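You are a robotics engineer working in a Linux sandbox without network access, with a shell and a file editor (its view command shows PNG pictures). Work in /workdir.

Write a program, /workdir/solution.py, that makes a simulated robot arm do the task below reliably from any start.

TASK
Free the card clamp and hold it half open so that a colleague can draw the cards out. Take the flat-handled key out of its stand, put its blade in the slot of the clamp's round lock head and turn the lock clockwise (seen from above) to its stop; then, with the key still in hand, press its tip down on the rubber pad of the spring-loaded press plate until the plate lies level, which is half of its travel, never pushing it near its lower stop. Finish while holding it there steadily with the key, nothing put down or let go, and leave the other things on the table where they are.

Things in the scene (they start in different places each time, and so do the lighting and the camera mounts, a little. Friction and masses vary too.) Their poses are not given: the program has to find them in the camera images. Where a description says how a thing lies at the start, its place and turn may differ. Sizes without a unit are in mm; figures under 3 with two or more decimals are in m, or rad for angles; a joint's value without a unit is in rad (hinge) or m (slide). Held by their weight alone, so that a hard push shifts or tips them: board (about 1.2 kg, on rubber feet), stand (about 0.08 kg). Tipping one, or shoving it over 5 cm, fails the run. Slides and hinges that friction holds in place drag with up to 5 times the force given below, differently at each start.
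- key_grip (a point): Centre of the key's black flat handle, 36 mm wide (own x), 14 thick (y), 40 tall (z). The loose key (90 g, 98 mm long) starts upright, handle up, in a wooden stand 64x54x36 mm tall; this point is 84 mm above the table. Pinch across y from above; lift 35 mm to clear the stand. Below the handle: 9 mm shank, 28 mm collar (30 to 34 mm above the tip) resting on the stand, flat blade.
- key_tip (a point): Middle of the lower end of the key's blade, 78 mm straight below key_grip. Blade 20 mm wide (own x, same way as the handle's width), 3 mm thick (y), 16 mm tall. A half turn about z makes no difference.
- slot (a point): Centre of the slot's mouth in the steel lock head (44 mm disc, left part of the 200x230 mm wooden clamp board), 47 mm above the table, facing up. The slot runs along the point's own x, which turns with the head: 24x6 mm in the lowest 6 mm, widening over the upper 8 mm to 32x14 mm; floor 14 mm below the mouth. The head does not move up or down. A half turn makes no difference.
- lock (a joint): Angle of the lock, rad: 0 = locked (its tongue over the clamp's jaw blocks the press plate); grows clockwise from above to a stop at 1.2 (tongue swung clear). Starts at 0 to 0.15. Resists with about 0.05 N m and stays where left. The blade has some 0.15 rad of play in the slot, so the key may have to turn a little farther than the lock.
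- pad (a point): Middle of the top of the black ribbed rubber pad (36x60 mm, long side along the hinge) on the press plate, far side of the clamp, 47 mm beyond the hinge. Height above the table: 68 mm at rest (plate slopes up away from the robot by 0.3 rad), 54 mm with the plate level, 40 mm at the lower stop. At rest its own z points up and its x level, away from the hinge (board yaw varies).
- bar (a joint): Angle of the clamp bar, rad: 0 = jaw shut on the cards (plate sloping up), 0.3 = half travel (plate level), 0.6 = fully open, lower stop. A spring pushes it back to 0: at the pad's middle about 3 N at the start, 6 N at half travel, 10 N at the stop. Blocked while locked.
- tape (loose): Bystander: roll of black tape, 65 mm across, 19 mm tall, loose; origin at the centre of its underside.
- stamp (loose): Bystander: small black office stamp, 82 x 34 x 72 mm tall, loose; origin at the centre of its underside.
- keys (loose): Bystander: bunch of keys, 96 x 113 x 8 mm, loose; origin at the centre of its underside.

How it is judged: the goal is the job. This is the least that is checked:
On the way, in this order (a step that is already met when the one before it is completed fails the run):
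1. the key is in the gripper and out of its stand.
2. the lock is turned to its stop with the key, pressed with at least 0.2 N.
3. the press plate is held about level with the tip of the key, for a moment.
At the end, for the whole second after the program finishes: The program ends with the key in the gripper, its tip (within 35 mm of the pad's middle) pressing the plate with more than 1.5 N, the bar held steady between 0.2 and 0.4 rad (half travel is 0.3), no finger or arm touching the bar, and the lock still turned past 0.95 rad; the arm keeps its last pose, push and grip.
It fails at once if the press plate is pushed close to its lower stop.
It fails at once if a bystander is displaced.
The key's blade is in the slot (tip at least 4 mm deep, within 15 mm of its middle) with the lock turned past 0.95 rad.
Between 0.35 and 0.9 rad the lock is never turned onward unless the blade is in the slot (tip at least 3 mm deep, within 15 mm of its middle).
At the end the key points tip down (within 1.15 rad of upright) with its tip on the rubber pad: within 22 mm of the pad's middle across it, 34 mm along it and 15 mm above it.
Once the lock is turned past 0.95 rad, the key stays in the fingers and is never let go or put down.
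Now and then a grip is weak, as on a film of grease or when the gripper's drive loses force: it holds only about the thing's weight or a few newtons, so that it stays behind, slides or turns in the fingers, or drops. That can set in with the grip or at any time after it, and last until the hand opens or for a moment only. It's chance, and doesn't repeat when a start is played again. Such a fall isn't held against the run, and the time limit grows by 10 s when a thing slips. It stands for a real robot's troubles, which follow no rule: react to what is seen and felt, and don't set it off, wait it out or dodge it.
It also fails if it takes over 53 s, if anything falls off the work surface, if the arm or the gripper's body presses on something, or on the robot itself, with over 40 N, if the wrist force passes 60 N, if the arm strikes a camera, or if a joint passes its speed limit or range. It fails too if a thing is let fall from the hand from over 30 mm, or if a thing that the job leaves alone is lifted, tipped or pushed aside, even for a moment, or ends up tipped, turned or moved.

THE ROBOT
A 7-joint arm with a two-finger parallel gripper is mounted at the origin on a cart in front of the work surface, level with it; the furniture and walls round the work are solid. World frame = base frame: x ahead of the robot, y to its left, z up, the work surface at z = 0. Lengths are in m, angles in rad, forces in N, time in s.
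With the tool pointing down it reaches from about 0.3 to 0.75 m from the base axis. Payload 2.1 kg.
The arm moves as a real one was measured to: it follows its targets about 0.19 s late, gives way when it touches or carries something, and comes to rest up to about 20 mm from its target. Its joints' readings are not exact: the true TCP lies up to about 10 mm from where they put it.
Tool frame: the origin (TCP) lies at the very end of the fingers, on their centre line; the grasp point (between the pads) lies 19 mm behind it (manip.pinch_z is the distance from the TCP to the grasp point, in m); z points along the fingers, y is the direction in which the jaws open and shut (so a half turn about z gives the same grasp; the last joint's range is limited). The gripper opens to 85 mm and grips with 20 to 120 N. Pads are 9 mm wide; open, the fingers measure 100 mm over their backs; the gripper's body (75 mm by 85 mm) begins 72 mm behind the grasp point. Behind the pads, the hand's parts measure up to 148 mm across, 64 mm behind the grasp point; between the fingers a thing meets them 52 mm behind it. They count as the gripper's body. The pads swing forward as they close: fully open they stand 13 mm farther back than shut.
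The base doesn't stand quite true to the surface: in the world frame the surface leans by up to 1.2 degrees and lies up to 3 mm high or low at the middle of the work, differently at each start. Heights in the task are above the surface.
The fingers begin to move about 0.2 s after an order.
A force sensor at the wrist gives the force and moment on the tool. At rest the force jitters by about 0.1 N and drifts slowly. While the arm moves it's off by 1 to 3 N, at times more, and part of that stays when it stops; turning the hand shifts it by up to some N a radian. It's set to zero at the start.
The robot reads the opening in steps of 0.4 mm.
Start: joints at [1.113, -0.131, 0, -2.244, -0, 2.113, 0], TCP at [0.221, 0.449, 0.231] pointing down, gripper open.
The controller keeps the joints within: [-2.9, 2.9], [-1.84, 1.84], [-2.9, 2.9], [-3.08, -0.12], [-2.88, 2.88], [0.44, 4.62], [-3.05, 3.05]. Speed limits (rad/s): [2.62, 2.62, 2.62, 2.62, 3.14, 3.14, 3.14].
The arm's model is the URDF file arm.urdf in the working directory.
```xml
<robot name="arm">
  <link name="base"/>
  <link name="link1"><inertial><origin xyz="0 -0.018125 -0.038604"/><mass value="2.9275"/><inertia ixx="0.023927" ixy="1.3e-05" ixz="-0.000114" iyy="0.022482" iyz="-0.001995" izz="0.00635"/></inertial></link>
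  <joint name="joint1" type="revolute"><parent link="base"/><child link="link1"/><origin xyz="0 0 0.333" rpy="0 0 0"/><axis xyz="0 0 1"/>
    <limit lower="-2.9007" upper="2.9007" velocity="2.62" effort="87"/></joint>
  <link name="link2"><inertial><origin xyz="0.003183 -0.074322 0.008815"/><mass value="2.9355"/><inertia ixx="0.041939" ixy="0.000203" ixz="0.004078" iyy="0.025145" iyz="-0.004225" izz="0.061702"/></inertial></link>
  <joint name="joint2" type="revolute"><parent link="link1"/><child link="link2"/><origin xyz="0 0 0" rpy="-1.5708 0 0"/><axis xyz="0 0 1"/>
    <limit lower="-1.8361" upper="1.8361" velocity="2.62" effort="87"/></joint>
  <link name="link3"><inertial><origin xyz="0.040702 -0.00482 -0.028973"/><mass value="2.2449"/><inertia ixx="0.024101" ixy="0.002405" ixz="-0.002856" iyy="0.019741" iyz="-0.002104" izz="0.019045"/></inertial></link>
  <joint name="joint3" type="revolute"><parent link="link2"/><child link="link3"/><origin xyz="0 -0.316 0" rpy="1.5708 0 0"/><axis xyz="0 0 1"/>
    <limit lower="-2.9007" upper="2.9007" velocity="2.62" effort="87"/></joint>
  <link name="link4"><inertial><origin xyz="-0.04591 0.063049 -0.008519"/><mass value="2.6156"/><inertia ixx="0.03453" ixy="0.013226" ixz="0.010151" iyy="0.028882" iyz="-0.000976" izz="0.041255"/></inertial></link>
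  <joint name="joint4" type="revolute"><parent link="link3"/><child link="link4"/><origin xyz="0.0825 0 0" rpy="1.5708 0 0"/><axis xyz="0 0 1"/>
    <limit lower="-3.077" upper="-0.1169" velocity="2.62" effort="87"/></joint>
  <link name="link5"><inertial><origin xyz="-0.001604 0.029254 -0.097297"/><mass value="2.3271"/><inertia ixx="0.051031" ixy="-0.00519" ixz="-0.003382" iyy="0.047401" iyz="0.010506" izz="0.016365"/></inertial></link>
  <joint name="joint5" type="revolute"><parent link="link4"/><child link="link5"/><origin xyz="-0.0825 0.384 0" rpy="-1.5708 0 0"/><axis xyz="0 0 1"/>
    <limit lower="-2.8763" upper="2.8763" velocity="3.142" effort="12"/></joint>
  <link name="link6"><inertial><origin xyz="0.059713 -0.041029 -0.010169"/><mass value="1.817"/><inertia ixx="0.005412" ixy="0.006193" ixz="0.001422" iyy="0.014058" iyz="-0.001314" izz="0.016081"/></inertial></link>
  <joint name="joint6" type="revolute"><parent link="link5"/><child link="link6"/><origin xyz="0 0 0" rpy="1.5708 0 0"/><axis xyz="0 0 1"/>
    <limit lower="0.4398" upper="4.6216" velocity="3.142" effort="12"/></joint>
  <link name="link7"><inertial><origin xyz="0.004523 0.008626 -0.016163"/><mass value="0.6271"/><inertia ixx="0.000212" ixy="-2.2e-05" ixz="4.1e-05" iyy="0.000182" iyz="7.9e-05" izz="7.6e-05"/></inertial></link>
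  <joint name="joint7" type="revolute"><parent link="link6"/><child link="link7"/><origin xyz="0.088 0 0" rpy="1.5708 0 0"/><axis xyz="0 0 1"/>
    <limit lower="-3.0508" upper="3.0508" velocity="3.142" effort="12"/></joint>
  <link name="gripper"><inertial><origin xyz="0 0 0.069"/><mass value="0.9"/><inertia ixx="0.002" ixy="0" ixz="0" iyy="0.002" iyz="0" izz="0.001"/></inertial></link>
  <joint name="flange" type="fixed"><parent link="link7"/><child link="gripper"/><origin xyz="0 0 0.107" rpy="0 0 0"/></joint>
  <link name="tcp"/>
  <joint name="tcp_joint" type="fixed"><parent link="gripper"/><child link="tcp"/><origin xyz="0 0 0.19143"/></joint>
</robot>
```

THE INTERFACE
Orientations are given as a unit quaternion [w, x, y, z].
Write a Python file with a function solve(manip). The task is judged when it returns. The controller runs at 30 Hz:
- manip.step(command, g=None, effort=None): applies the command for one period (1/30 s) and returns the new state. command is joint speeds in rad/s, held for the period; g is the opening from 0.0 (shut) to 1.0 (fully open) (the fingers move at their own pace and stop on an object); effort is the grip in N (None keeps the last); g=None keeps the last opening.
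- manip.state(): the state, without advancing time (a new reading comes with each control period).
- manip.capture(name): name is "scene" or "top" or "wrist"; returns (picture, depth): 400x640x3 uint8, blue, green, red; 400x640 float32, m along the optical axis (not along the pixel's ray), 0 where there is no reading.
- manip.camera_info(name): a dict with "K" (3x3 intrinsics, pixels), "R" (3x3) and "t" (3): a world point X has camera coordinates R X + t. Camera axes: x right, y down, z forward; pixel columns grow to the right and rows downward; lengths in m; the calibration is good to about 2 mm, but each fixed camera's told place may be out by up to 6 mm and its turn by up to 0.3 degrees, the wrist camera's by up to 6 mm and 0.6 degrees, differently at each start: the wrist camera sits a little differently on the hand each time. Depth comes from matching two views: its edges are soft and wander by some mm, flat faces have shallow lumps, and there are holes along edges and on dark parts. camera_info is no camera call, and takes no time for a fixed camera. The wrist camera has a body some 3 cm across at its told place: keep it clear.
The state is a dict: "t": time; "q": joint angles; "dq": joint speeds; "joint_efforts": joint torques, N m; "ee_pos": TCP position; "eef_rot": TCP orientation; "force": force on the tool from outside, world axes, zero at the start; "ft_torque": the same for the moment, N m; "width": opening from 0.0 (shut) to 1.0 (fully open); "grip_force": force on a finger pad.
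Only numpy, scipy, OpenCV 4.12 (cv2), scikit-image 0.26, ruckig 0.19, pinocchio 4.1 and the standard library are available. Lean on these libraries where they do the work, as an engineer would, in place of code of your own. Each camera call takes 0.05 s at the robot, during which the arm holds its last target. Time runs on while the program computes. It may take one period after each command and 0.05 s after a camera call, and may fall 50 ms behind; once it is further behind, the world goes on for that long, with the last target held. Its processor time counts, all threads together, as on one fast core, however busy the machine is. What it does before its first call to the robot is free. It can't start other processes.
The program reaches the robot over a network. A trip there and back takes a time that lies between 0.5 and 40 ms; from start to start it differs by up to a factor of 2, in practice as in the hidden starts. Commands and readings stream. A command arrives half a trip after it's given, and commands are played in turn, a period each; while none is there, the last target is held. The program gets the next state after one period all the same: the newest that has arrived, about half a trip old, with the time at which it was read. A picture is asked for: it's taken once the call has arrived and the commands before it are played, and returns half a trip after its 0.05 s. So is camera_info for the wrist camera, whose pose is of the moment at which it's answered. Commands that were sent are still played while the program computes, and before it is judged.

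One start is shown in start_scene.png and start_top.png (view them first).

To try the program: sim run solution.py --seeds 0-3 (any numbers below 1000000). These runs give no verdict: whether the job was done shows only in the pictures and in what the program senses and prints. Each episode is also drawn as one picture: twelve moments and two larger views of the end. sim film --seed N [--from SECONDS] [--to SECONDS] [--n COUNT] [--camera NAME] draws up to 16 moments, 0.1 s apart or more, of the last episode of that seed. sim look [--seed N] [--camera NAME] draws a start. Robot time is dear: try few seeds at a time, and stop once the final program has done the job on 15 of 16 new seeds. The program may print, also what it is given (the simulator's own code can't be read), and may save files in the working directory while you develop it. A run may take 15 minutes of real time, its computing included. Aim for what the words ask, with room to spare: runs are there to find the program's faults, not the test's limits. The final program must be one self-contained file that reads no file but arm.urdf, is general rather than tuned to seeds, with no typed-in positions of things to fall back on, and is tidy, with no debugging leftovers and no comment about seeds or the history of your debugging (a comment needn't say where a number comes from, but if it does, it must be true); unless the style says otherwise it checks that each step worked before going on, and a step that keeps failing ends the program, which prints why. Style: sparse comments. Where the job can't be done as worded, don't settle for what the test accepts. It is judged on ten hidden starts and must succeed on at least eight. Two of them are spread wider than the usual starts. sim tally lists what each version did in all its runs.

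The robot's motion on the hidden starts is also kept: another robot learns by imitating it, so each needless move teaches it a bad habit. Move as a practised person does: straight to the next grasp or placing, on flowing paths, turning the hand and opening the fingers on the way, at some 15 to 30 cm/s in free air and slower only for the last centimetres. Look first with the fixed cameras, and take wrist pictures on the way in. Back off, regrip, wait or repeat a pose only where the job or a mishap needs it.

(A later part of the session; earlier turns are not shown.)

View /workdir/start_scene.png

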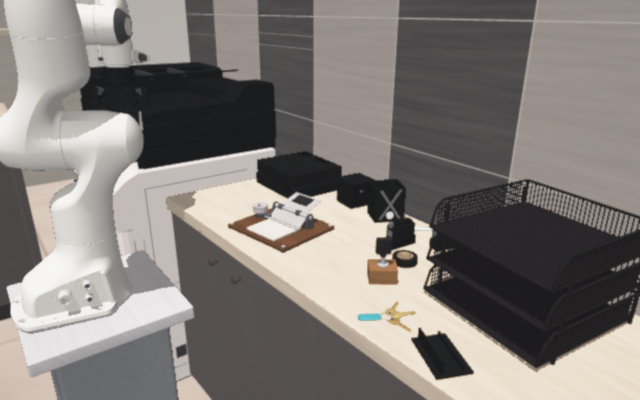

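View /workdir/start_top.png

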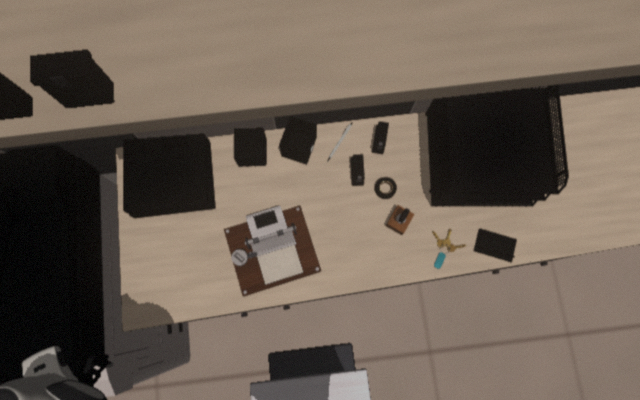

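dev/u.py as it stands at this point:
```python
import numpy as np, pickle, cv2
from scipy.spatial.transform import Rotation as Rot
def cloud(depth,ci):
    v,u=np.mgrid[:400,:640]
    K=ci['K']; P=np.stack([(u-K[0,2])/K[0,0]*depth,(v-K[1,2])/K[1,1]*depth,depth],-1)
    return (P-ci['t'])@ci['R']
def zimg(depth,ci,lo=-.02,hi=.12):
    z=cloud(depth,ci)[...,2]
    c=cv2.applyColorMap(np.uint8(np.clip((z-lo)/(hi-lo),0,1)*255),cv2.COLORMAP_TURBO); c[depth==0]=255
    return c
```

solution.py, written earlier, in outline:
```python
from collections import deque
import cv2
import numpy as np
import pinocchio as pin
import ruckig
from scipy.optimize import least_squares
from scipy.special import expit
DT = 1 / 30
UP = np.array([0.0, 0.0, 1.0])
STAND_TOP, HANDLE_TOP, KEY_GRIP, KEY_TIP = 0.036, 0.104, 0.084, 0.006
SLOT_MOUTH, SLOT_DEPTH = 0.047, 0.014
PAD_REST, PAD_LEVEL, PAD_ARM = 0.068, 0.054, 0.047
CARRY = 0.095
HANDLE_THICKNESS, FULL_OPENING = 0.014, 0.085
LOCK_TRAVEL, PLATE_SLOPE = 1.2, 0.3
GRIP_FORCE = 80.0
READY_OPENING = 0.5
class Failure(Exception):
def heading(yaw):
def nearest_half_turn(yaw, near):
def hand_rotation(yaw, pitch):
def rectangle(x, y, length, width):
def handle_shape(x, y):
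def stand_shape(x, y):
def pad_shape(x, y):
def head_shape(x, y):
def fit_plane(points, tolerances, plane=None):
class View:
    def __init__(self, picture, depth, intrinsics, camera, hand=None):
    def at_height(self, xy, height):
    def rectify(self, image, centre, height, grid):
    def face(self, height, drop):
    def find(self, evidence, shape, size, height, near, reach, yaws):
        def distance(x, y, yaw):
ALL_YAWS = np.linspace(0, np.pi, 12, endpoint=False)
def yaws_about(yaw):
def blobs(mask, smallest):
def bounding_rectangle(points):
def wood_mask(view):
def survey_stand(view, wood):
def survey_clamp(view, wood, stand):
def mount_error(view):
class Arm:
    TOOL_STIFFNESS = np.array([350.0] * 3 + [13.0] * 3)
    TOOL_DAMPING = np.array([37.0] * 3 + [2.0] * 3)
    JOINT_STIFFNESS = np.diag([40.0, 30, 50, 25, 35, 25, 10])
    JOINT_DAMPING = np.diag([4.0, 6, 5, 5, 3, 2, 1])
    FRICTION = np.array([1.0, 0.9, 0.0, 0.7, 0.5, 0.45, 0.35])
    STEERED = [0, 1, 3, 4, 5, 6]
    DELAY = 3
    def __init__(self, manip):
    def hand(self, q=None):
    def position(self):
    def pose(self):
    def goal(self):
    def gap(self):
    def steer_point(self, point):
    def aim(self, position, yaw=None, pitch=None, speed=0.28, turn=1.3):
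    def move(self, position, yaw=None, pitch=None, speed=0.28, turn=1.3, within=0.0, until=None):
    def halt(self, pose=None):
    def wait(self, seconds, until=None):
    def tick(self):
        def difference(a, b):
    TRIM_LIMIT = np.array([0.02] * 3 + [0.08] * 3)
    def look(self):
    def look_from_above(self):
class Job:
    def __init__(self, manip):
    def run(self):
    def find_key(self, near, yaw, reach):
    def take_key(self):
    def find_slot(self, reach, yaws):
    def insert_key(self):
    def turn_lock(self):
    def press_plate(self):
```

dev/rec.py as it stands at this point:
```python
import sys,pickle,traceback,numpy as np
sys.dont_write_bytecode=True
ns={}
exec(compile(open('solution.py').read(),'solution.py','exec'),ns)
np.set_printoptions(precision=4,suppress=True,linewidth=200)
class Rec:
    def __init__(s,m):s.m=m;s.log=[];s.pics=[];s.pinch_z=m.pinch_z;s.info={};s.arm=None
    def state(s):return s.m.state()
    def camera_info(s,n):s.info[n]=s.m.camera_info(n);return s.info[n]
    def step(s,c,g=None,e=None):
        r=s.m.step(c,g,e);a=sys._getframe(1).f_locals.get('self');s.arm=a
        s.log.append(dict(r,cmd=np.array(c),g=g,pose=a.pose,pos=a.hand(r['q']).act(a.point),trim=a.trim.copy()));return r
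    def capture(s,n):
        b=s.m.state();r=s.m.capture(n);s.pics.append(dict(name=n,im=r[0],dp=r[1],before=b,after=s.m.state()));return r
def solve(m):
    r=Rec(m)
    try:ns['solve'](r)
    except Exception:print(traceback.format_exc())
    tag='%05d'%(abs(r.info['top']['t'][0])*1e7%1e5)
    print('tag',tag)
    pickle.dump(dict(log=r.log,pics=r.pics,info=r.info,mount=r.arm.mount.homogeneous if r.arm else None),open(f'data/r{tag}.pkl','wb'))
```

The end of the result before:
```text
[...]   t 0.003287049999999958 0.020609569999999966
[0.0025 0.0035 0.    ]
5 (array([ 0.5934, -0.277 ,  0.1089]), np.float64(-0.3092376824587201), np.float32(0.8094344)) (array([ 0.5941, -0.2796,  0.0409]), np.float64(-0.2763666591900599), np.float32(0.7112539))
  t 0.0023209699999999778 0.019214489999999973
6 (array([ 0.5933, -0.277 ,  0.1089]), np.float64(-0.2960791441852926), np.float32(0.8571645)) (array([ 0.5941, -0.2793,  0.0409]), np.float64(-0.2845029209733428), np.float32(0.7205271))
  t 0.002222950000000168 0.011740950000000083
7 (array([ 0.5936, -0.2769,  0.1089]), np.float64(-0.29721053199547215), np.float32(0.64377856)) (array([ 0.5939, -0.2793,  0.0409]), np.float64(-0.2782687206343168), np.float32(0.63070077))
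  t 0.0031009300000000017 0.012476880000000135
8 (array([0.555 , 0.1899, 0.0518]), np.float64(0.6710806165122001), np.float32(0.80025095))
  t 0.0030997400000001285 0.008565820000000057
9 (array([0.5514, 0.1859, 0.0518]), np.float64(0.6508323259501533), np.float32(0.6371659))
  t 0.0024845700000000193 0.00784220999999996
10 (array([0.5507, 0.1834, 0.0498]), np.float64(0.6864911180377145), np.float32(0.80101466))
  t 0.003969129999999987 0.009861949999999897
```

```bash
cd /workdir; sim run dev/rec.py --seeds 1
```

```text
seed 1: ran (18.41 s)
  peaks (forces smoothed over 0.04 s; joint_speed as a share of its limit): {'wrist_N': 6.54, 'joint_speed': 0.3}
  printed:
    survey [ 0.5872 -0.2583  0.0316] 2.8662958169084023 [0.5394 0.1999 0.044 ] 0.5816181154571146 [0.6354 0.1216 0.0633] 0.22756493468412886
    key 3.3333 [ 0.5934 -0.2735  0.1093] -0.2934778020098108 0.54425114 (array([ 0.5937, -0.2766,  0.0414]), np.float64(-0.29171188038824597), np.float32(0.69564235))
    key 4.0167 [ 0.592  -0.2727  0.1087] -0.2824093925672906 0.87336445 (array([ 0.5926, -0.2752,  0.0408]), np.float64(-0.2891980991966394), np.float32(0.71613836))
    grasp err [ 0.0005 -0.0003 -0.0012]
    held [-0.0012 -0.0004  0.0591] 0.011725819672131148
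    slot 8.0583 [0.5507 0.1886 0.0508] 0.7001754301882225 0.7812024
    slot 8.7417 [0.551  0.1906 0.0515] 0.704258607071221 0.5974975
    inserted [-0.0005 -0.0002 -0.0141] [-1.0662 -0.1669  3.6679]
    turned 12.1083 1.3687803915616719 -0.0006542808471653805 0.21011307818141248 [-0.7346  0.6065  0.4262]
    slot 14.1333 [0.5504 0.1878 0.0501] 2.765876026036499 0.80521554
    press [-0.001   0.0016  0.0018] [-2.7163  3.2509  4.3275]
    press [-0.0009  0.0015  0.0013] [-2.7525  3.5042  4.5265]
    press [-0.0007  0.001   0.001 ] [-2.7404  3.5322  4.7668]
    tag 43579
seed 1 drawn, picture: /workdir/pics/film_4_1.png
1 run
```

View /workdir/pics/film_4_1.png

```bash
cd /workdir; cat > dev/show.py <<'E'
import sys;sys.path.insert(0,'.');sys.path.insert(0,'dev')
from u import *
from solution import *
np.set_printoptions(precision=2,suppress=True,linewidth=220)
M=pin.buildModelFromUrdf('arm.urdf');D=M.createData();F=M.getFrameId('tcp')
def hand(q):
    pin.framesForwardKinematics(M,D,q);return D.oMf[F].copy()
def load(tag):
    d=pickle.load(open(f'data/r{tag}.pkl','rb'));d['views']=[]
    for p in d['pics']:
        ci=d['info'][p['name']]
        if p['name']=='wrist':
            b,a=p['before'],p['after'];sh=np.clip(1-.05/max(a['t']-b['t'],.05),0,1);H=hand(b['q']+sh*(a['q']-b['q']))
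            v=View(p['im'],p['dp'],ci['K'],H*pin.SE3(d['mount']),H)
        else:v=View(p['im'],p['dp'],ci['K'],pin.SE3(ci['R'],ci['t']).inverse())
        v.t=p['after']['t'];d['views'].append(v)
    return d
def dump(d,a=0,b=99,n=2):
    for s in d['log'][::n]:
        if a<=s['t']<=b:print('%.2f'%s['t'],(s['pos']*1e3).round(1),((s['pos']-s['pose'][:3])*1e3).round(1),'yaw %.3f %.3f'%(s['pose'][3],pin.rpy.matrixToRpy(hand(s['q']).rotation)[2]),'F',s['force'].round(1),'T',(s['ft_torque']*100).round(0),'w %.1f g %.0f'%(s['width']*85,s['grip_force']),(s['trim'][:3]*1e3).round(1))
if __name__=='__main__':
    d=load(sys.argv[1]);dump(d,*map(float,sys.argv[2:4]),int(sys.argv[4]))
    I=[cv2.putText(cv2.resize(v.picture[110:350,160:440],None,fx=1.7,fy=1.7,interpolation=cv2.INTER_CUBIC),'%.1f'%v.t,(5,20),0,.7,(0,0,255),2) for v in d['views'][2:]]
    while len(I)%4:I.append(I[0]*0)
    cv2.imwrite('m.png',np.vstack([np.hstack(I[i:i+4]) for i in range(0,len(I),4)]))
E
python dev/show.py 43579 2.5 17 3
```

View /workdir/m.png

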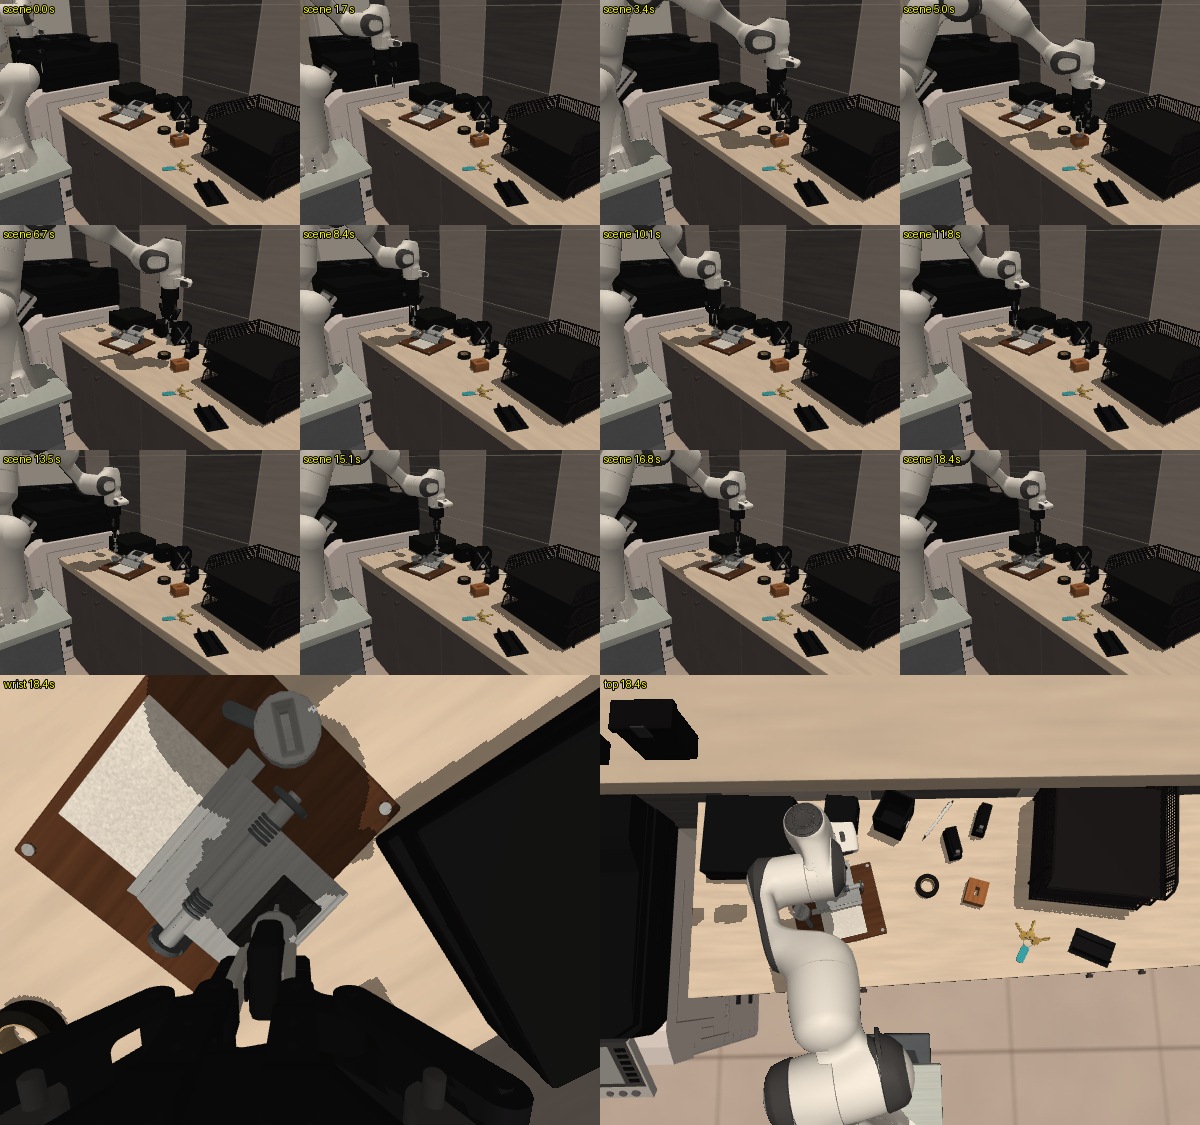

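```text
2.54 [479.8 -55.5 166. ] [-11.2  17.4  -0.9] yaw 0.089 0.116 F [-1.1  0.4  0.1] T [ 3. -2. -1.] w 84.9 g 0 [ 1.  -0.7  1.4]
2.64 [492.6 -80.4 163.2] [-11.1  17.3  -0.7] yaw 0.041 0.070 F [-0.5  0.2  0.1] T [ 2. -2. -0.] w 81.4 g 0 [ 1.1 -0.8  1.5]
2.74 [ 506.2 -105.4  160.4] [-10.4  17.   -0.5] yaw -0.008 0.027 F [-1.3 -0.3  1. ] T [ 3. -2. -1.] w 66.8 g 0 [ 1.1 -0.8  1.5]
2.84 [ 520.3 -130.8  157.6] [-9.1 16.3 -0.4] yaw -0.057 -0.018 F [-0.7 -0.2 -0. ] T [ 3. -2. -0.] w 51.9 g 0 [ 1.2 -0.8  1.6]
2.94 [ 534.1 -156.2  154.4] [-8.2 15.6 -0.6] yaw -0.105 -0.067 F [-1.5 -0.2  0.4] T [ 3. -1. -0.] w 42.6 g 0 [ 1.2 -0.8  1.7]
3.04 [ 546.5 -181.1  151.1] [-8.4 15.2 -1. ] yaw -0.153 -0.116 F [-1.3 -0.4 -0.4] T [ 4. -0. -0.] w 42.6 g 0 [ 1.2 -0.8  1.8]
3.14 [ 558.8 -205.7  148.1] [-7.9 13.3 -1.2] yaw -0.198 -0.164 F [-1.1 -0.2  0.1] T [ 1. -2.  0.] w 42.6 g 0 [ 1.2 -0.7  1.9]
3.24 [ 570.4 -228.1  145.8] [-5.8  9.1 -1.3] yaw -0.234 -0.207 F [-0.8 -0.2 -1. ] T [-3. -4. -1.] w 42.6 g 0 [ 1.2 -0.6  2. ]
3.40 [ 583.7 -252.4  143.7] [ 1.2 -2.8 -1.8] yaw -0.257 -0.253 F [-0.6 -1.3  0. ] T [-7. -6. -1.] w 42.6 g 0 [ 1.2 -0.6  2.1]
3.50 [ 587.5 -258.2  143. ] [ 2.2 -2.  -0. ] yaw -0.266 -0.262 F [-0.8 -0.4 -0.1] T [-3. -5. -0.] w 42.6 g 0 [ 0.9 -0.1  2.2]
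3.60 [ 587.9 -259.2  141.1] [ 1.1 -0.1  2.4] yaw -0.271 -0.263 F [-1.2  0.3 -0.2] T [ 4.  0. -1.] w 42.6 g 0 [0.3 0.7 2.5]
3.70 [ 586.6 -259.2  137.1] [-1.5  1.4  3. ] yaw -0.275 -0.264 F [-1.1  0.2 -0.2] T [ 3. -3. -1.] w 42.6 g 0 [0.  0.9 2.6]
3.80 [ 585.2 -259.8  132.2] [-4.3  3.3  2.5] yaw -0.280 -0.269 F [-1.   0.6 -0. ] T [ 8. -1.  0.] w 42.6 g 0 [0.3 0.8 2.6]
3.90 [ 585.3 -263.4  127.1] [-5.6  4.2  2. ] yaw -0.284 -0.276 F [-1.7  0.7 -0.1] T [ 7. -1. -1.] w 42.6 g 0 [1.  0.5 2.7]
4.05 [ 587.6 -272.7  120.1] [-4.6 -0.9 -1. ] yaw -0.289 -0.288 F [-1.3  0.1 -0.2] T [-2. -1. -2.] w 42.6 g 0 [1.6 0.4 2.9]
4.15 [ 589.8 -275.7  117.1] [-2.9 -2.3 -0.7] yaw -0.289 -0.291 F [-1.  -0.6 -0.2] T [-3. -3. -0.] w 42.6 g 0 [1.6 0.4 2.9]
4.25 [ 591.3 -275.   115.5] [-1.3 -1.6  2.5] yaw -0.288 -0.289 F [-1.4 -0.1  0. ] T [ 3. -1. -1.] w 42.6 g 0 [2.1 1.  3.3]
4.35 [ 592.9 -273.9  112.4] [ 0.4 -0.6  7.5] yaw -0.287 -0.287 F [-1.   0.2  1.2] T [ 3. -3. -1.] w 42.6 g 0 [2.2 1.1 3.4]
4.45 [ 593.4 -273.2  103.9] [ 1.  -0.   8.9] yaw -0.286 -0.285 F [-1.1  0.2  0.9] T [ 4. -3. -1.] w 42.6 g 0 [2.1 1.2 3.1]
4.55 [ 592.7 -273.    92.2] [0.4 0.1 7.1] yaw -0.285 -0.285 F [-0.4  0.4  0.4] T [ 5. -2. -0.] w 42.6 g 0 [2.  1.2 2.9]
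4.65 [ 592.1 -272.8   80.6] [-0.2  0.2  4.2] yaw -0.285 -0.285 F [-0.7 -0.1 -0.1] T [ 5. -2. -1.] w 42.6 g 0 [2.  1.1 2.9]
4.75 [ 591.9 -272.7   71.9] [-0.3  0.1  0.4] yaw -0.284 -0.285 F [-1.   0.5 -0.6] T [ 5. -2. -1.] w 42.6 g 0 [2.1 1.1 3.3]
4.85 [ 592.2 -272.9   68.5] [ 0.1 -0.1 -1.6] yaw -0.283 -0.285 F [-0.9  0.3 -0.6] T [ 4. -3. -0.] w 42.6 g 0 [2.1 1.  3.9]
4.95 [ 592.5 -273.1   68.8] [ 0.5 -0.3 -1.3] yaw -0.282 -0.285 F [-1.3  0.1  0.1] T [ 4. -1. -1.] w 42.6 g 0 [2.1 1.1 4.3]
5.05 [ 592.5 -273.1   68.8] [ 0.5 -0.3 -1.2] yaw -0.282 -0.285 F [-1.3  0.1  0.1] T [ 3. -1. -1.] w 42.6 g 0 [1.9 1.2 4.7]
5.15 [ 592.5 -273.1   68.8] [ 0.5 -0.3 -1.2] yaw -0.282 -0.285 F [-1.2  0.1  0.2] T [ 2. -1. -1.] w 42.6 g 0 [1.8 1.2 5. ]
5.25 [ 592.5 -273.1   68.9] [ 0.5 -0.3 -1.2] yaw -0.282 -0.285 F [-1.3  0.1 -0. ] T [ 2. -1. -1.] w 39.1 g 0 [1.7 1.3 5.3]
5.35 [ 592.6 -273.1   69.1] [ 0.6 -0.3 -0.9] yaw -0.282 -0.285 F [-1.2  0.   0. ] T [ 3. -2. -1.] w 24.2 g 0 [1.6 1.4 5.5]
5.45 [ 592.9 -273.3   69.9] [ 0.9 -0.5 -0.2] yaw -0.282 -0.285 F [-1.2 -0.4 -0.4] T [-12.  -3.  -1.] w 11.7 g 79 [1.4 1.5 5.7]
5.60 [ 592.2 -273.2   11.3] [ 1.3 -0.8 -0. ] yaw -0.282 -0.285 F [-1.1  0.4 -0.7] T [ 4. -4. -2.] w 11.7 g 78 [1.4 1.5 5.7]
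5.70 [ 592.2 -273.2   11.4] [ 1.3 -0.8 -2.8] yaw -0.282 -0.285 F [-1.4  0.4 -1.5] T [ 7.  2. -1.] w 11.7 g 78 [1.3 1.6 5.7]
5.80 [ 593.2 -273.7   13.9] [ 2.2 -1.2 -8.2] yaw -0.282 -0.285 F [-1.1  0.2 -1.9] T [ 6.  5. -1.] w 11.7 g 79 [1.1 1.7 5.9]
5.90 [ 593.7 -273.8   22.2] [  2.5  -1.3 -13. ] yaw -0.282 -0.285 F [-1.9  0.6 -2.6] T [ 6.  6. -1.] w 11.7 g 79 [0.9 1.8 6.1]
6.00 [ 593.8 -273.8   37.4] [  2.4  -1.2 -14. ] yaw -0.282 -0.285 F [-2.1 -0.4 -1.6] T [ 5.  8. -1.] w 11.7 g 79 [0.8 1.8 6.4]
6.10 [ 594.3 -273.8   56.5] [  2.7  -1.2 -11.7] yaw -0.282 -0.285 F [-1.4  0.3 -1.1] T [ 2.  1. -1.] w 11.7 g 79 [0.6 1.9 6.5]
6.20 [ 594.7 -273.9   75.2] [ 3.8 -2.1 -7.8] yaw -0.276 -0.285 F [-1.5  0.5 -0.3] T [ 2. -1. -1.] w 11.7 g 79 [0.4 2.  6.5]
6.30 [ 593.8 -272.9   90. ] [ 5.2 -5.5 -3.5] yaw -0.252 -0.277 F [-1.3 -0.4 -0.8] T [-3. -1. -1.] w 11.7 g 79 [0.1 2.1 6.2]
6.40 [ 592.9 -268.2   99.1] [  6.7 -10.4   0.7] yaw -0.213 -0.246 F [-1.2 -0.7  0.6] T [-12.   1.  -1.] w 11.7 g 79 [-0.2  2.4  5.9]
6.50 [ 590.9 -255.3  101.2] [  7.  -13.3   1.8] yaw -0.171 -0.199 F [-0.6 -1.6 -0.7] T [-12.  -4.  -1.] w 11.7 g 79 [-0.6  2.6  5.7]
6.60 [ 586.3 -234.5   99.4] [  4.7 -14.2   0.3] yaw -0.130 -0.152 F [-1.3 -0.8 -1.6] T [-6.  1. -1.] w 11.7 g 79 [-0.7  2.6  5.6]
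6.70 [ 583.4 -209.3   97.8] [  4.2 -14.8  -0.9] yaw -0.088 -0.109 F [-2.1 -2.1 -0.9] T [-5. -1. -1.] w 11.7 g 79 [-0.8  2.6  5.6]
6.80 [ 580.7 -181.5   97.7] [  4.  -14.6  -0.6] yaw -0.046 -0.067 F [-1.5  0.2 -2.2] T [-0. -1. -0.] w 11.7 g 79 [-0.9  2.5  5.7]
6.90 [ 577.6 -153.3   98.2] [  3.2 -14.2   0.3] yaw -0.004 -0.024 F [-1.  -0.1 -1.4] T [ 2. -1. -1.] w 11.7 g 79 [-1.   2.4  5.7]
7.00 [ 574.3 -125.9   98.5] [  2.2 -14.6   0.9] yaw 0.037 0.020 F [-1.3 -0.3 -1. ] T [ 1. -1. -1.] w 11.7 g 79 [-1.   2.3  5.7]
7.10 [571.2 -98.9  98.1] [  1.6 -15.4   1. ] yaw 0.079 0.064 F [-1.4  0.2 -0.6] T [ 0.  0. -1.] w 11.7 g 79 [-1.   2.2  5.7]
7.20 [568.4 -71.5  97.3] [  1.1 -15.8   0.6] yaw 0.121 0.107 F [-1.6  0.1 -1.5] T [-1. -0. -1.] w 11.7 g 79 [-1.   2.1  5.7]
7.30 [565.9 -43.8  96.5] [  1.  -15.8   0.1] yaw 0.162 0.149 F [-1.  -1.2 -1.6] T [ 0. -1. -1.] w 11.7 g 79 [-1.   2.   5.6]
7.40 [563.3 -15.8  95.8] [  0.8 -15.6  -0.2] yaw 0.204 0.190 F [-1.  -0.8 -1. ] T [-0. -0. -0.] w 11.7 g 79 [-1.   1.9  5.7]
7.50 [560.8  12.1  95.4] [  0.6 -15.5  -0.3] yaw 0.246 0.232 F [-0.8 -0.6 -0.3] T [ 0. -1.  0.] w 11.7 g 79 [-1.   1.9  5.7]
7.60 [558.2  39.7  95. ] [  0.4 -15.7  -0.2] yaw 0.288 0.273 F [-0.9 -0.2 -1.3] T [ 1.  0. -0.] w 11.7 g 79 [-1.   1.8  5.7]
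7.70 [555.4  67.2  94.9] [ -0.  -15.9   0. ] yaw 0.329 0.314 F [-0.6 -0.7 -0.5] T [ 1. -6. -1.] w 11.7 g 79 [-0.9  1.7  5.7]
7.80 [551.4  94.6  94.7] [ -1.6 -16.4   0.2] yaw 0.371 0.355 F [-1.4 -0.5 -0. ] T [-0.  2. -0.] w 11.7 g 79 [-0.9  1.7  5.7]
7.90 [548.1 121.9  94.2] [ -2.6 -15.8   0.1] yaw 0.413 0.397 F [-1.2 -0.1 -0.7] T [ 2.  3. -0.] w 11.7 g 79 [-0.8  1.6  5.7]
8.00 [546.6 148.5  93.8] [ -1.7 -12.8   0. ] yaw 0.454 0.438 F [-1.2  0.7 -0.6] T [ 7.  1. -1.] w 11.7 g 79 [-0.6  1.5  5.7]
8.16 [545.5 180.8  92.7] [-0.9  1.3 -0.2] yaw 0.494 0.492 F [-0.2  1.7 -1.1] T [22.  2.  1.] w 11.7 g 79 [-0.6  1.5  5.7]
8.26 [545.2 189.2  91.4] [-1.2 -2.3  1.7] yaw 0.533 0.509 F [-1.1  0.3 -0.6] T [ 7.  4. -0.] w 11.7 g 79 [-0.5  0.9  5.8]
8.36 [545.2 193.3  87.7] [-1.9 -4.4  3.7] yaw 0.572 0.539 F [-0.7 -0.1 -0.6] T [ 2. -3. -0.] w 11.7 g 79 [-0.4  0.5  5.9]
8.46 [544.3 195.7  81.5] [-3.7 -2.5  3.8] yaw 0.610 0.577 F [-0.3  0.3 -1.2] T [ 4. -1. -0.] w 11.7 g 79 [-0.1  0.8  5.9]
8.56 [545.4 196.8  75.6] [-3.4  1.6  4.3] yaw 0.649 0.618 F [-0.5  0.2 -1.1] T [1. 0. 1.] w 11.7 g 79 [0.4 1.2 6. ]
8.66 [547.7 196.   70.2] [-1.9  4.7  4.3] yaw 0.682 0.659 F [-0.7  0.5 -1.2] T [ 6. -1. -0.] w 11.7 g 79 [0.7 1.1 5.9]
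8.81 [549.2 190.8  63.1] [-1.1  1.9 -0.1] yaw 0.698 0.702 F [-0.1 -0.4 -1.6] T [-2. -0.  0.] w 11.7 g 79 [0.8 1.  5.8]
8.91 [549.6 188.6  62.2] [-0.8 -0.  -0.6] yaw 0.700 0.706 F [-0.3 -0.7 -0.9] T [-6. -2.  1.] w 11.7 g 79 [0.8 1.  5.9]
9.01 [549.6 188.7  62.2] [-0.9 -0.2  0.1] yaw 0.701 0.706 F [-0.3 -0.1 -0.8] T [ 0. -4.  1.] w 11.7 g 79 [1.  1.  6.1]
9.11 [549.5 188.7  62. ] [-1.1 -0.4  2.8] yaw 0.701 0.706 F [-0.4 -0.2 -0.5] T [ 1. -2.  0.] w 11.7 g 79 [1.2 1.1 6.1]
9.21 [549.4 188.8  59.6] [-1.2 -0.5  4.4] yaw 0.701 0.706 F [-0.4 -0.2 -0.3] T [-1.  1. -0.] w 11.7 g 79 [1.4 1.2 5.9]
9.31 [550.2 189.4  55.5] [-0.5 -0.   4.3] yaw 0.702 0.706 F [-0.2  0.1 -0.9] T [ 0. -0.  1.] w 11.7 g 79 [1.6 1.3 5.5]
9.41 [550.6 190.1  50.7] [-0.1  0.5  3.5] yaw 0.702 0.705 F [-0.4  0.2 -1.2] T [0. 1. 0.] w 11.7 g 79 [1.6 1.2 5.2]
9.51 [550.5 190.4  45.7] [-0.3  0.6  2.5] yaw 0.703 0.705 F [-0.4 -0.1 -1.1] T [ 1.  1. -0.] w 11.7 g 79 [1.6 1.1 5.1]
9.61 [550.4 190.3  41.2] [-0.5  0.3  2. ] yaw 0.703 0.705 F [-0.5  0.1 -0.9] T [0. 1. 0.] w 11.7 g 79 [1.7 1.  5.2]
9.71 [550.5 190.3  37.4] [-0.4  0.1  2.1] yaw 0.703 0.705 F [-1.1 -0.2  3.7] T [-3. 21. -0.] w 11.7 g 79 [1.7 1.  5.3]
9.81 [551.6 190.7  37.3] [0.7 0.5 2. ] yaw 0.701 0.705 F [-1.8 -0.4  3.5] T [-7. 44.  0.] w 11.7 g 79 [1.7 1.  5.3]
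9.91 [551.6 190.7  37.3] [0.7 0.5 2. ] yaw 0.683 0.702 F [-1.4 -0.1  3. ] T [ 0. 32.  1.] w 11.7 g 79 [1.7 1.  5.3]
10.01 [551.6 190.8  37.3] [0.7 0.6 2. ] yaw 0.638 0.680 F [-0.9 -0.4  2.7] T [-10.  21.   1.] w 11.7 g 79 [1.7 1.  5.3]
10.11 [551.6 190.8  37.3] [0.7 0.6 1.9] yaw 0.566 0.626 F [-1.8  1.   3. ] T [39. 52.  2.] w 11.7 g 79 [1.7 1.  5.3]
10.21 [551.4 191.4  37.4] [0.5 1.2 1.8] yaw 0.478 0.546 F [-2.7  1.2  3.4] T [55. 85.  3.] w 11.7 g 79 [1.7 1.  5.3]
10.31 [551.2 192.   37.4] [0.2 1.8 1.7] yaw 0.388 0.453 F [-2.2  0.5  2.8] T [34. 77. 20.] w 11.7 g 79 [1.7 1.  5.3]
10.41 [551.1 192.1  37.4] [0.2 1.9 1.6] yaw 0.298 0.364 F [-1.8 -0.4  2.2] T [ 3. 43. 21.] w 11.7 g 79 [1.7 1.  5.3]
10.51 [551.1 192.1  37.4] [0.2 1.9 1.5] yaw 0.208 0.274 F [-0.8 -1.2  1.7] T [-24.  18.  21.] w 11.7 g 79 [1.7 1.  5.3]
10.61 [551.2 192.   37.4] [0.2 1.8 1.3] yaw 0.118 0.184 F [-0.7 -0.8  1.4] T [-20.  11.  21.] w 11.7 g 79 [1.7 1.  5.3]
10.71 [551.2 191.9  37.4] [0.3 1.7 1.2] yaw 0.028 0.094 F [-1.2 -0.9  2. ] T [-20.   6.  21.] w 11.7 g 79 [1.7 1.  5.3]
10.81 [551.3 191.8  37.4] [0.4 1.6 1.1] yaw -0.062 0.004 F [-1.4 -0.4  1.4] T [-20.   3.  20.] w 11.7 g 79 [1.7 1.  5.3]
10.91 [551.3 191.7  37.3] [0.4 1.5 1. ] yaw -0.152 -0.086 F [-1.1 -0.5  1.8] T [-23.   4.  21.] w 11.7 g 79 [1.7 1.  5.3]
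11.01 [551.4 191.6  37.4] [0.5 1.4 0.9] yaw -0.242 -0.176 F [-1.7 -0.9  1.4] T [-28.   7.  20.] w 11.7 g 79 [1.7 1.  5.3]
11.11 [551.5 191.6  37.4] [0.6 1.4 0.8] yaw -0.331 -0.266 F [-1.9 -0.9  1.7] T [-32.  14.  21.] w 11.7 g 79 [1.7 1.  5.3]
11.21 [551.6 191.5  37.4] [0.7 1.3 0.8] yaw -0.410 -0.355 F [-2.2 -1.1  2. ] T [-41.  23.  21.] w 11.7 g 79 [1.7 1.  5.3]
11.31 [551.7 191.4  37.4] [0.8 1.2 0.7] yaw -0.465 -0.431 F [-2.6 -0.9  2.2] T [-52.  34.  21.] w 11.7 g 79 [1.7 1.  5.3]
11.41 [551.7 191.4  37.4] [0.8 1.2 0.7] yaw -0.492 -0.480 F [-2.5 -1.4  2. ] T [-63.  42.  21.] w 11.7 g 79 [1.7 1.  5.3]
11.51 [551.8 191.4  37.4] [0.9 1.2 0.6] yaw -0.505 -0.499 F [-2.7 -1.8  2.3] T [-66.  45.  21.] w 11.7 g 79 [1.7 1.  5.3]
11.61 [551.8 191.4  37.4] [0.9 1.2 0.6] yaw -0.517 -0.506 F [-3.  -1.6  2.4] T [-66.  47.  21.] w 11.7 g 79 [1.7 1.  5.3]
11.71 [551.8 191.3  37.4] [0.9 1.1 0.5] yaw -0.544 -0.516 F [-3.  -1.8  2.3] T [-63.  50.  21.] w 11.7 g 79 [1.7 1.  5.3]
11.81 [551.9 191.3  37.4] [0.9 1.1 0.5] yaw -0.582 -0.545 F [-3.2 -1.4  2.2] T [-63.  57.  21.] w 11.7 g 79 [1.7 1.  5.3]
11.91 [551.9 191.3  37.4] [1.  1.1 0.4] yaw -0.622 -0.586 F [-3.6 -1.5  2.8] T [-70.  66.  21.] w 11.7 g 79 [1.7 1.  5.3]
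12.01 [552.  191.2  37.4] [1.  1.  0.4] yaw -0.662 -0.628 F [-3.  -2.   2.4] T [-68.  66.  28.] w 11.7 g 79 [1.7 1.  5.3]
12.11 [552.  191.3  37.4] [1.1 1.1 0.4] yaw -0.702 -0.665 F [-3.3 -1.6  2. ] T [-73.  61.  43.] w 11.7 g 80 [1.7 1.  5.3]
12.21 [552.  191.2  37.4] [1.1 1.  0.4] yaw -0.700 -0.697 F [-3.1 -1.4  2.3] T [-68.  47.  51.] w 11.7 g 80 [1.7 1.  5.3]
12.31 [552.1 191.1  37.4] [1.2 0.9 0.4] yaw -0.683 -0.696 F [-3.  -1.   2.2] T [-53.  51.  50.] w 11.7 g 80 [1.7 1.  5.3]
12.41 [552.1 191.1  37.4] [1.2 0.9 0.4] yaw -0.651 -0.677 F [-3.4 -1.1  2.6] T [-49.  59.  38.] w 11.7 g 80 [1.7 1.  5.3]
12.51 [552.  191.1  37.4] [1.1 0.9 0.4] yaw -0.618 -0.643 F [-3.7 -0.7  3. ] T [-42.  67.  23.] w 11.7 g 79 [1.7 1.  5.3]
12.61 [552.  191.   37.4] [1.1 0.8 0.4] yaw -0.599 -0.612 F [-3.7 -0.5  2.8] T [-38.  74.  14.] w 11.7 g 79 [1.7 1.  5.3]
12.71 [552.  191.   37.4] [1.1 0.8 0.4] yaw -0.595 -0.598 F [-3.8 -0.6  2.9] T [-35.  77.  12.] w 11.7 g 79 [1.7 1.  5.3]
12.81 [552.  191.   37.4] [1.1 0.8 0.4] yaw -0.595 -0.598 F [-3.8 -0.5  2.8] T [-36.  77.  11.] w 11.7 g 79 [1.7 1.  5.3]
12.91 [552.  191.   37.4] [1.1 0.8 0.2] yaw -0.595 -0.598 F [-3.8 -0.5  2.7] T [-36.  77.  10.] w 11.7 g 79 [1.7 1.  5.3]
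13.01 [552.1 191.   37.5] [ 1.1  0.8 -1.5] yaw -0.595 -0.598 F [-3.8 -0.6  0.6] T [-34.  73.  11.] w 11.7 g 79 [1.7 1.  5.3]
13.11 [552.  191.   37.9] [ 1.1  0.8 -6.9] yaw -0.595 -0.598 F [-2.8  0.3 -3.8] T [-13.  39.  11.] w 11.7 g 78 [1.7 1.  5.3]
13.21 [552.  191.   41.2] [  1.    0.7 -13.3] yaw -0.595 -0.598 F [-2.1 -0.1 -3. ] T [-18.  23.   6.] w 11.7 g 78 [1.7 1.  5.3]
13.31 [553.4 191.6  51.1] [  2.4   1.2 -14.5] yaw -0.595 -0.598 F [-1.   0.9 -1.9] T [ 5. -3. -2.] w 11.7 g 79 [1.7 1.  5.3]
13.41 [555.6 192.4  65.1] [  4.5   1.9 -10.5] yaw -0.595 -0.598 F [-1.4  0.  -1.1] T [ 4. -4. -2.] w 11.7 g 79 [1.6 0.9 5.6]
13.51 [556.  192.7  77.5] [ 4.   3.1 -4.6] yaw -0.595 -0.598 F [-1.4  0.3 -0.2] T [ 1. -3. -1.] w 11.7 g 79 [0.8 0.6 6.1]
13.61 [555.4 191.8  84.8] [-1.   6.5  0.4] yaw -0.595 -0.599 F [-2.   0.9 -0. ] T [12.  4. -1.] w 11.7 g 79 [0.3 0.3 6.1]
13.71 [557.7 186.2  86.4] [-8.2  9.5  1.5] yaw -0.595 -0.605 F [-2.8  1.6 -0.9] T [15.  9. -2.] w 11.7 g 79 [ 0.2 -0.   6. ]
13.81 [566.6 174.7  85.5] [-13.1   9.    0.4] yaw -0.595 -0.607 F [-1.9  0.2 -1.3] T [ 6.  5. -2.] w 11.7 g 78 [ 0.3 -0.2  5.9]
13.91 [581.7 161.6  84.5] [-13.3   7.1  -0.9] yaw -0.595 -0.607 F [-1.5 -0.1 -1.3] T [ 1. -2. -1.] w 11.7 g 78 [ 0.5 -0.2  5.9]
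14.01 [598.8 149.8  84.1] [-11.6   6.7  -1.5] yaw -0.595 -0.605 F [-1.  -0.3 -1.2] T [ 1. -7. -1.] w 11.7 g 78 [ 0.7 -0.2  5.9]
14.17 [623.8 133.4  84.4] [-1.4  1.5 -1.4] yaw -0.595 -0.603 F [-0.4  0.2  0.2] T [  1. -11.  -1.] w 11.7 g 79 [ 0.7 -0.1  6. ]
14.27 [635.7 124.9  84.4] [-1.5  3.2 -0.8] yaw -0.595 -0.604 F [-0.8 -0.4 -0.7] T [ -2. -12.  -1.] w 11.7 g 79 [ 0.7 -0.1  6. ]
14.37 [643.  119.4  83.7] [-1.3  4.4 -0.4] yaw -0.595 -0.603 F [-1.1  0.  -1. ] T [ -1. -10.  -0.] w 11.7 g 79 [0.  0.2 6.2]
14.52 [647.5 116.   83.2] [1.  3.3 0.4] yaw -0.595 -0.599 F [-1.3  0.2 -1.2] T [-1. -8. -1.] w 11.7 g 79 [-0.1  0.1  6.2]
14.62 [647.5 116.   83.1] [1.9 2.4 3.1] yaw -0.595 -0.599 F [-1.3  0.7 -0.9] T [ 4. -7. -2.] w 11.7 g 79 [-0.2 -0.1  6.2]
14.72 [645.7 115.8  81.4] [1.8 0.4 5.3] yaw -0.595 -0.598 F [-1.1  0.3 -0.4] T [ 2. -9. -1.] w 11.7 g 79 [-0.4 -0.6  5.9]
14.82 [642.1 115.7  77.1] [-1.6  0.2  5. ] yaw -0.595 -0.598 F [-1.6  0.5 -0.8] T [ 5. -2. -2.] w 11.7 g 79 [-0.4 -0.8  5.3]
14.92 [641.  115.3  71.9] [-3.4  0.5  3.8] yaw -0.595 -0.598 F [-1.7  0.8  1.7] T [ 17. -11.  -1.] w 11.7 g 79 [ 0.  -0.8  4.9]
15.02 [642.6 115.6  68.8] [-2.5  1.5  4.7] yaw -0.595 -0.598 F [-2.   0.5  2.5] T [23. 17. -1.] w 11.7 g 79 [ 0.5 -0.9  4.6]
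15.12 [643.4 115.6  66.8] [-2.5  2.2  6.6] yaw -0.595 -0.598 F [-2.4  1.4  3. ] T [45. 23. -2.] w 11.7 g 79 [ 0.9 -1.1  4. ]
15.22 [644.2 115.6  64.4] [-2.4  2.9  7.1] yaw -0.595 -0.598 F [-2.6  2.4  3.2] T [77. 31. -0.] w 11.7 g 79 [ 1.3 -1.6  2.9]
15.32 [644.8 115.6  62.2] [-2.1  3.3  5.5] yaw -0.595 -0.598 F [-2.5  3.3  3.1] T [103.  37.  -1.] w 11.7 g 79 [ 1.8 -2.2  1.6]
15.42 [645.  115.5  61.4] [-1.9  3.2  4.7] yaw -0.595 -0.597 F [-2.5  2.7  3.9] T [89. 38. -1.] w 11.7 g 79 [ 2.3 -3.   0.3]
15.52 [645.2 115.3  60.7] [-1.8  3.   4. ] yaw -0.595 -0.597 F [-2.5  3.1  4. ] T [98. 35. -2.] w 11.7 g 79 [ 2.7 -3.8 -0.8]
15.62 [645.5 114.8  59.7] [-1.4  2.6  3. ] yaw -0.595 -0.597 F [-2.5  2.9  4.2] T [99. 33. -2.] w 11.7 g 79 [ 3.2 -4.5 -1.8]
15.72 [645.8 114.3  58.8] [-1.2  2.   2.1] yaw -0.595 -0.597 F [-2.3  3.1  4.2] T [101.  29.  -2.] w 11.7 g 79 [ 3.5 -5.1 -2.4]
15.82 [645.9 114.   58.5] [-1.   1.7  1.8] yaw -0.595 -0.597 F [-2.4  2.9  4.2] T [93. 31. -1.] w 11.7 g 79 [ 3.8 -5.5 -2.9]
15.92 [646.  113.9  58.5] [-1.   1.6  1.8] yaw -0.595 -0.597 F [-2.7  3.3  4.4] T [106.  37.  -1.] w 11.7 g 79 [ 4.  -5.9 -3.4]
16.07 [646.  113.9  58.4] [-1.   1.6  1.7] yaw -0.595 -0.597 F [-2.6  3.3  4.3] T [109.  34.  -2.] w 11.7 g 79 [ 4.1 -6.1 -3.5]
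16.18 [646.  113.9  58.4] [-1.   1.6  1.7] yaw -0.595 -0.597 F [-2.6  3.3  4.4] T [109.  34.  -1.] w 11.7 g 79 [ 4.2 -6.2 -3.6]
16.27 [646.  113.9  58.4] [-1.   1.6  1.6] yaw -0.595 -0.597 F [-2.6  3.3  4.4] T [109.  34.  -1.] w 11.7 g 79 [ 4.5 -6.6 -4.1]
16.38 [646.  113.9  58.3] [-0.9  1.6  1.6] yaw -0.595 -0.597 F [-2.6  3.3  4.6] T [111.  33.  -1.] w 11.7 g 79 [ 4.7 -7.  -4.5]
16.48 [646.1 113.8  58.1] [-0.9  1.6  1.4] yaw -0.595 -0.597 F [-2.7  3.5  4.5] T [118.  35.  -2.] w 11.7 g 79 [ 4.9 -7.4 -4.8]
16.62 [646.2 113.6  57.7] [-0.8  1.3  1. ] yaw -0.595 -0.597 F [-2.6  3.6  4.6] T [120.  32.  -2.] w 11.7 g 79 [ 5.  -7.5 -5. ]
16.73 [646.3 113.3  57.7] [-0.7  1.   1. ] yaw -0.595 -0.597 F [-2.6  3.7  4.7] T [123.  33.  -2.] w 11.7 g 79 [ 5.1 -7.6 -5. ]
16.82 [646.3 113.3  57.7] [-0.6  1.   1. ] yaw -0.595 -0.597 F [-2.7  3.5  4.7] T [121.  36.  -2.] w 11.7 g 79 [ 5.2 -7.8 -5.3]
16.93 [646.3 113.3  57.7] [-0.7  1.   1. ] yaw -0.595 -0.597 F [-2.7  3.6  4.7] T [119.  35.  -2.] w 11.7 g 79 [ 5.4 -8.1 -5.5]
```

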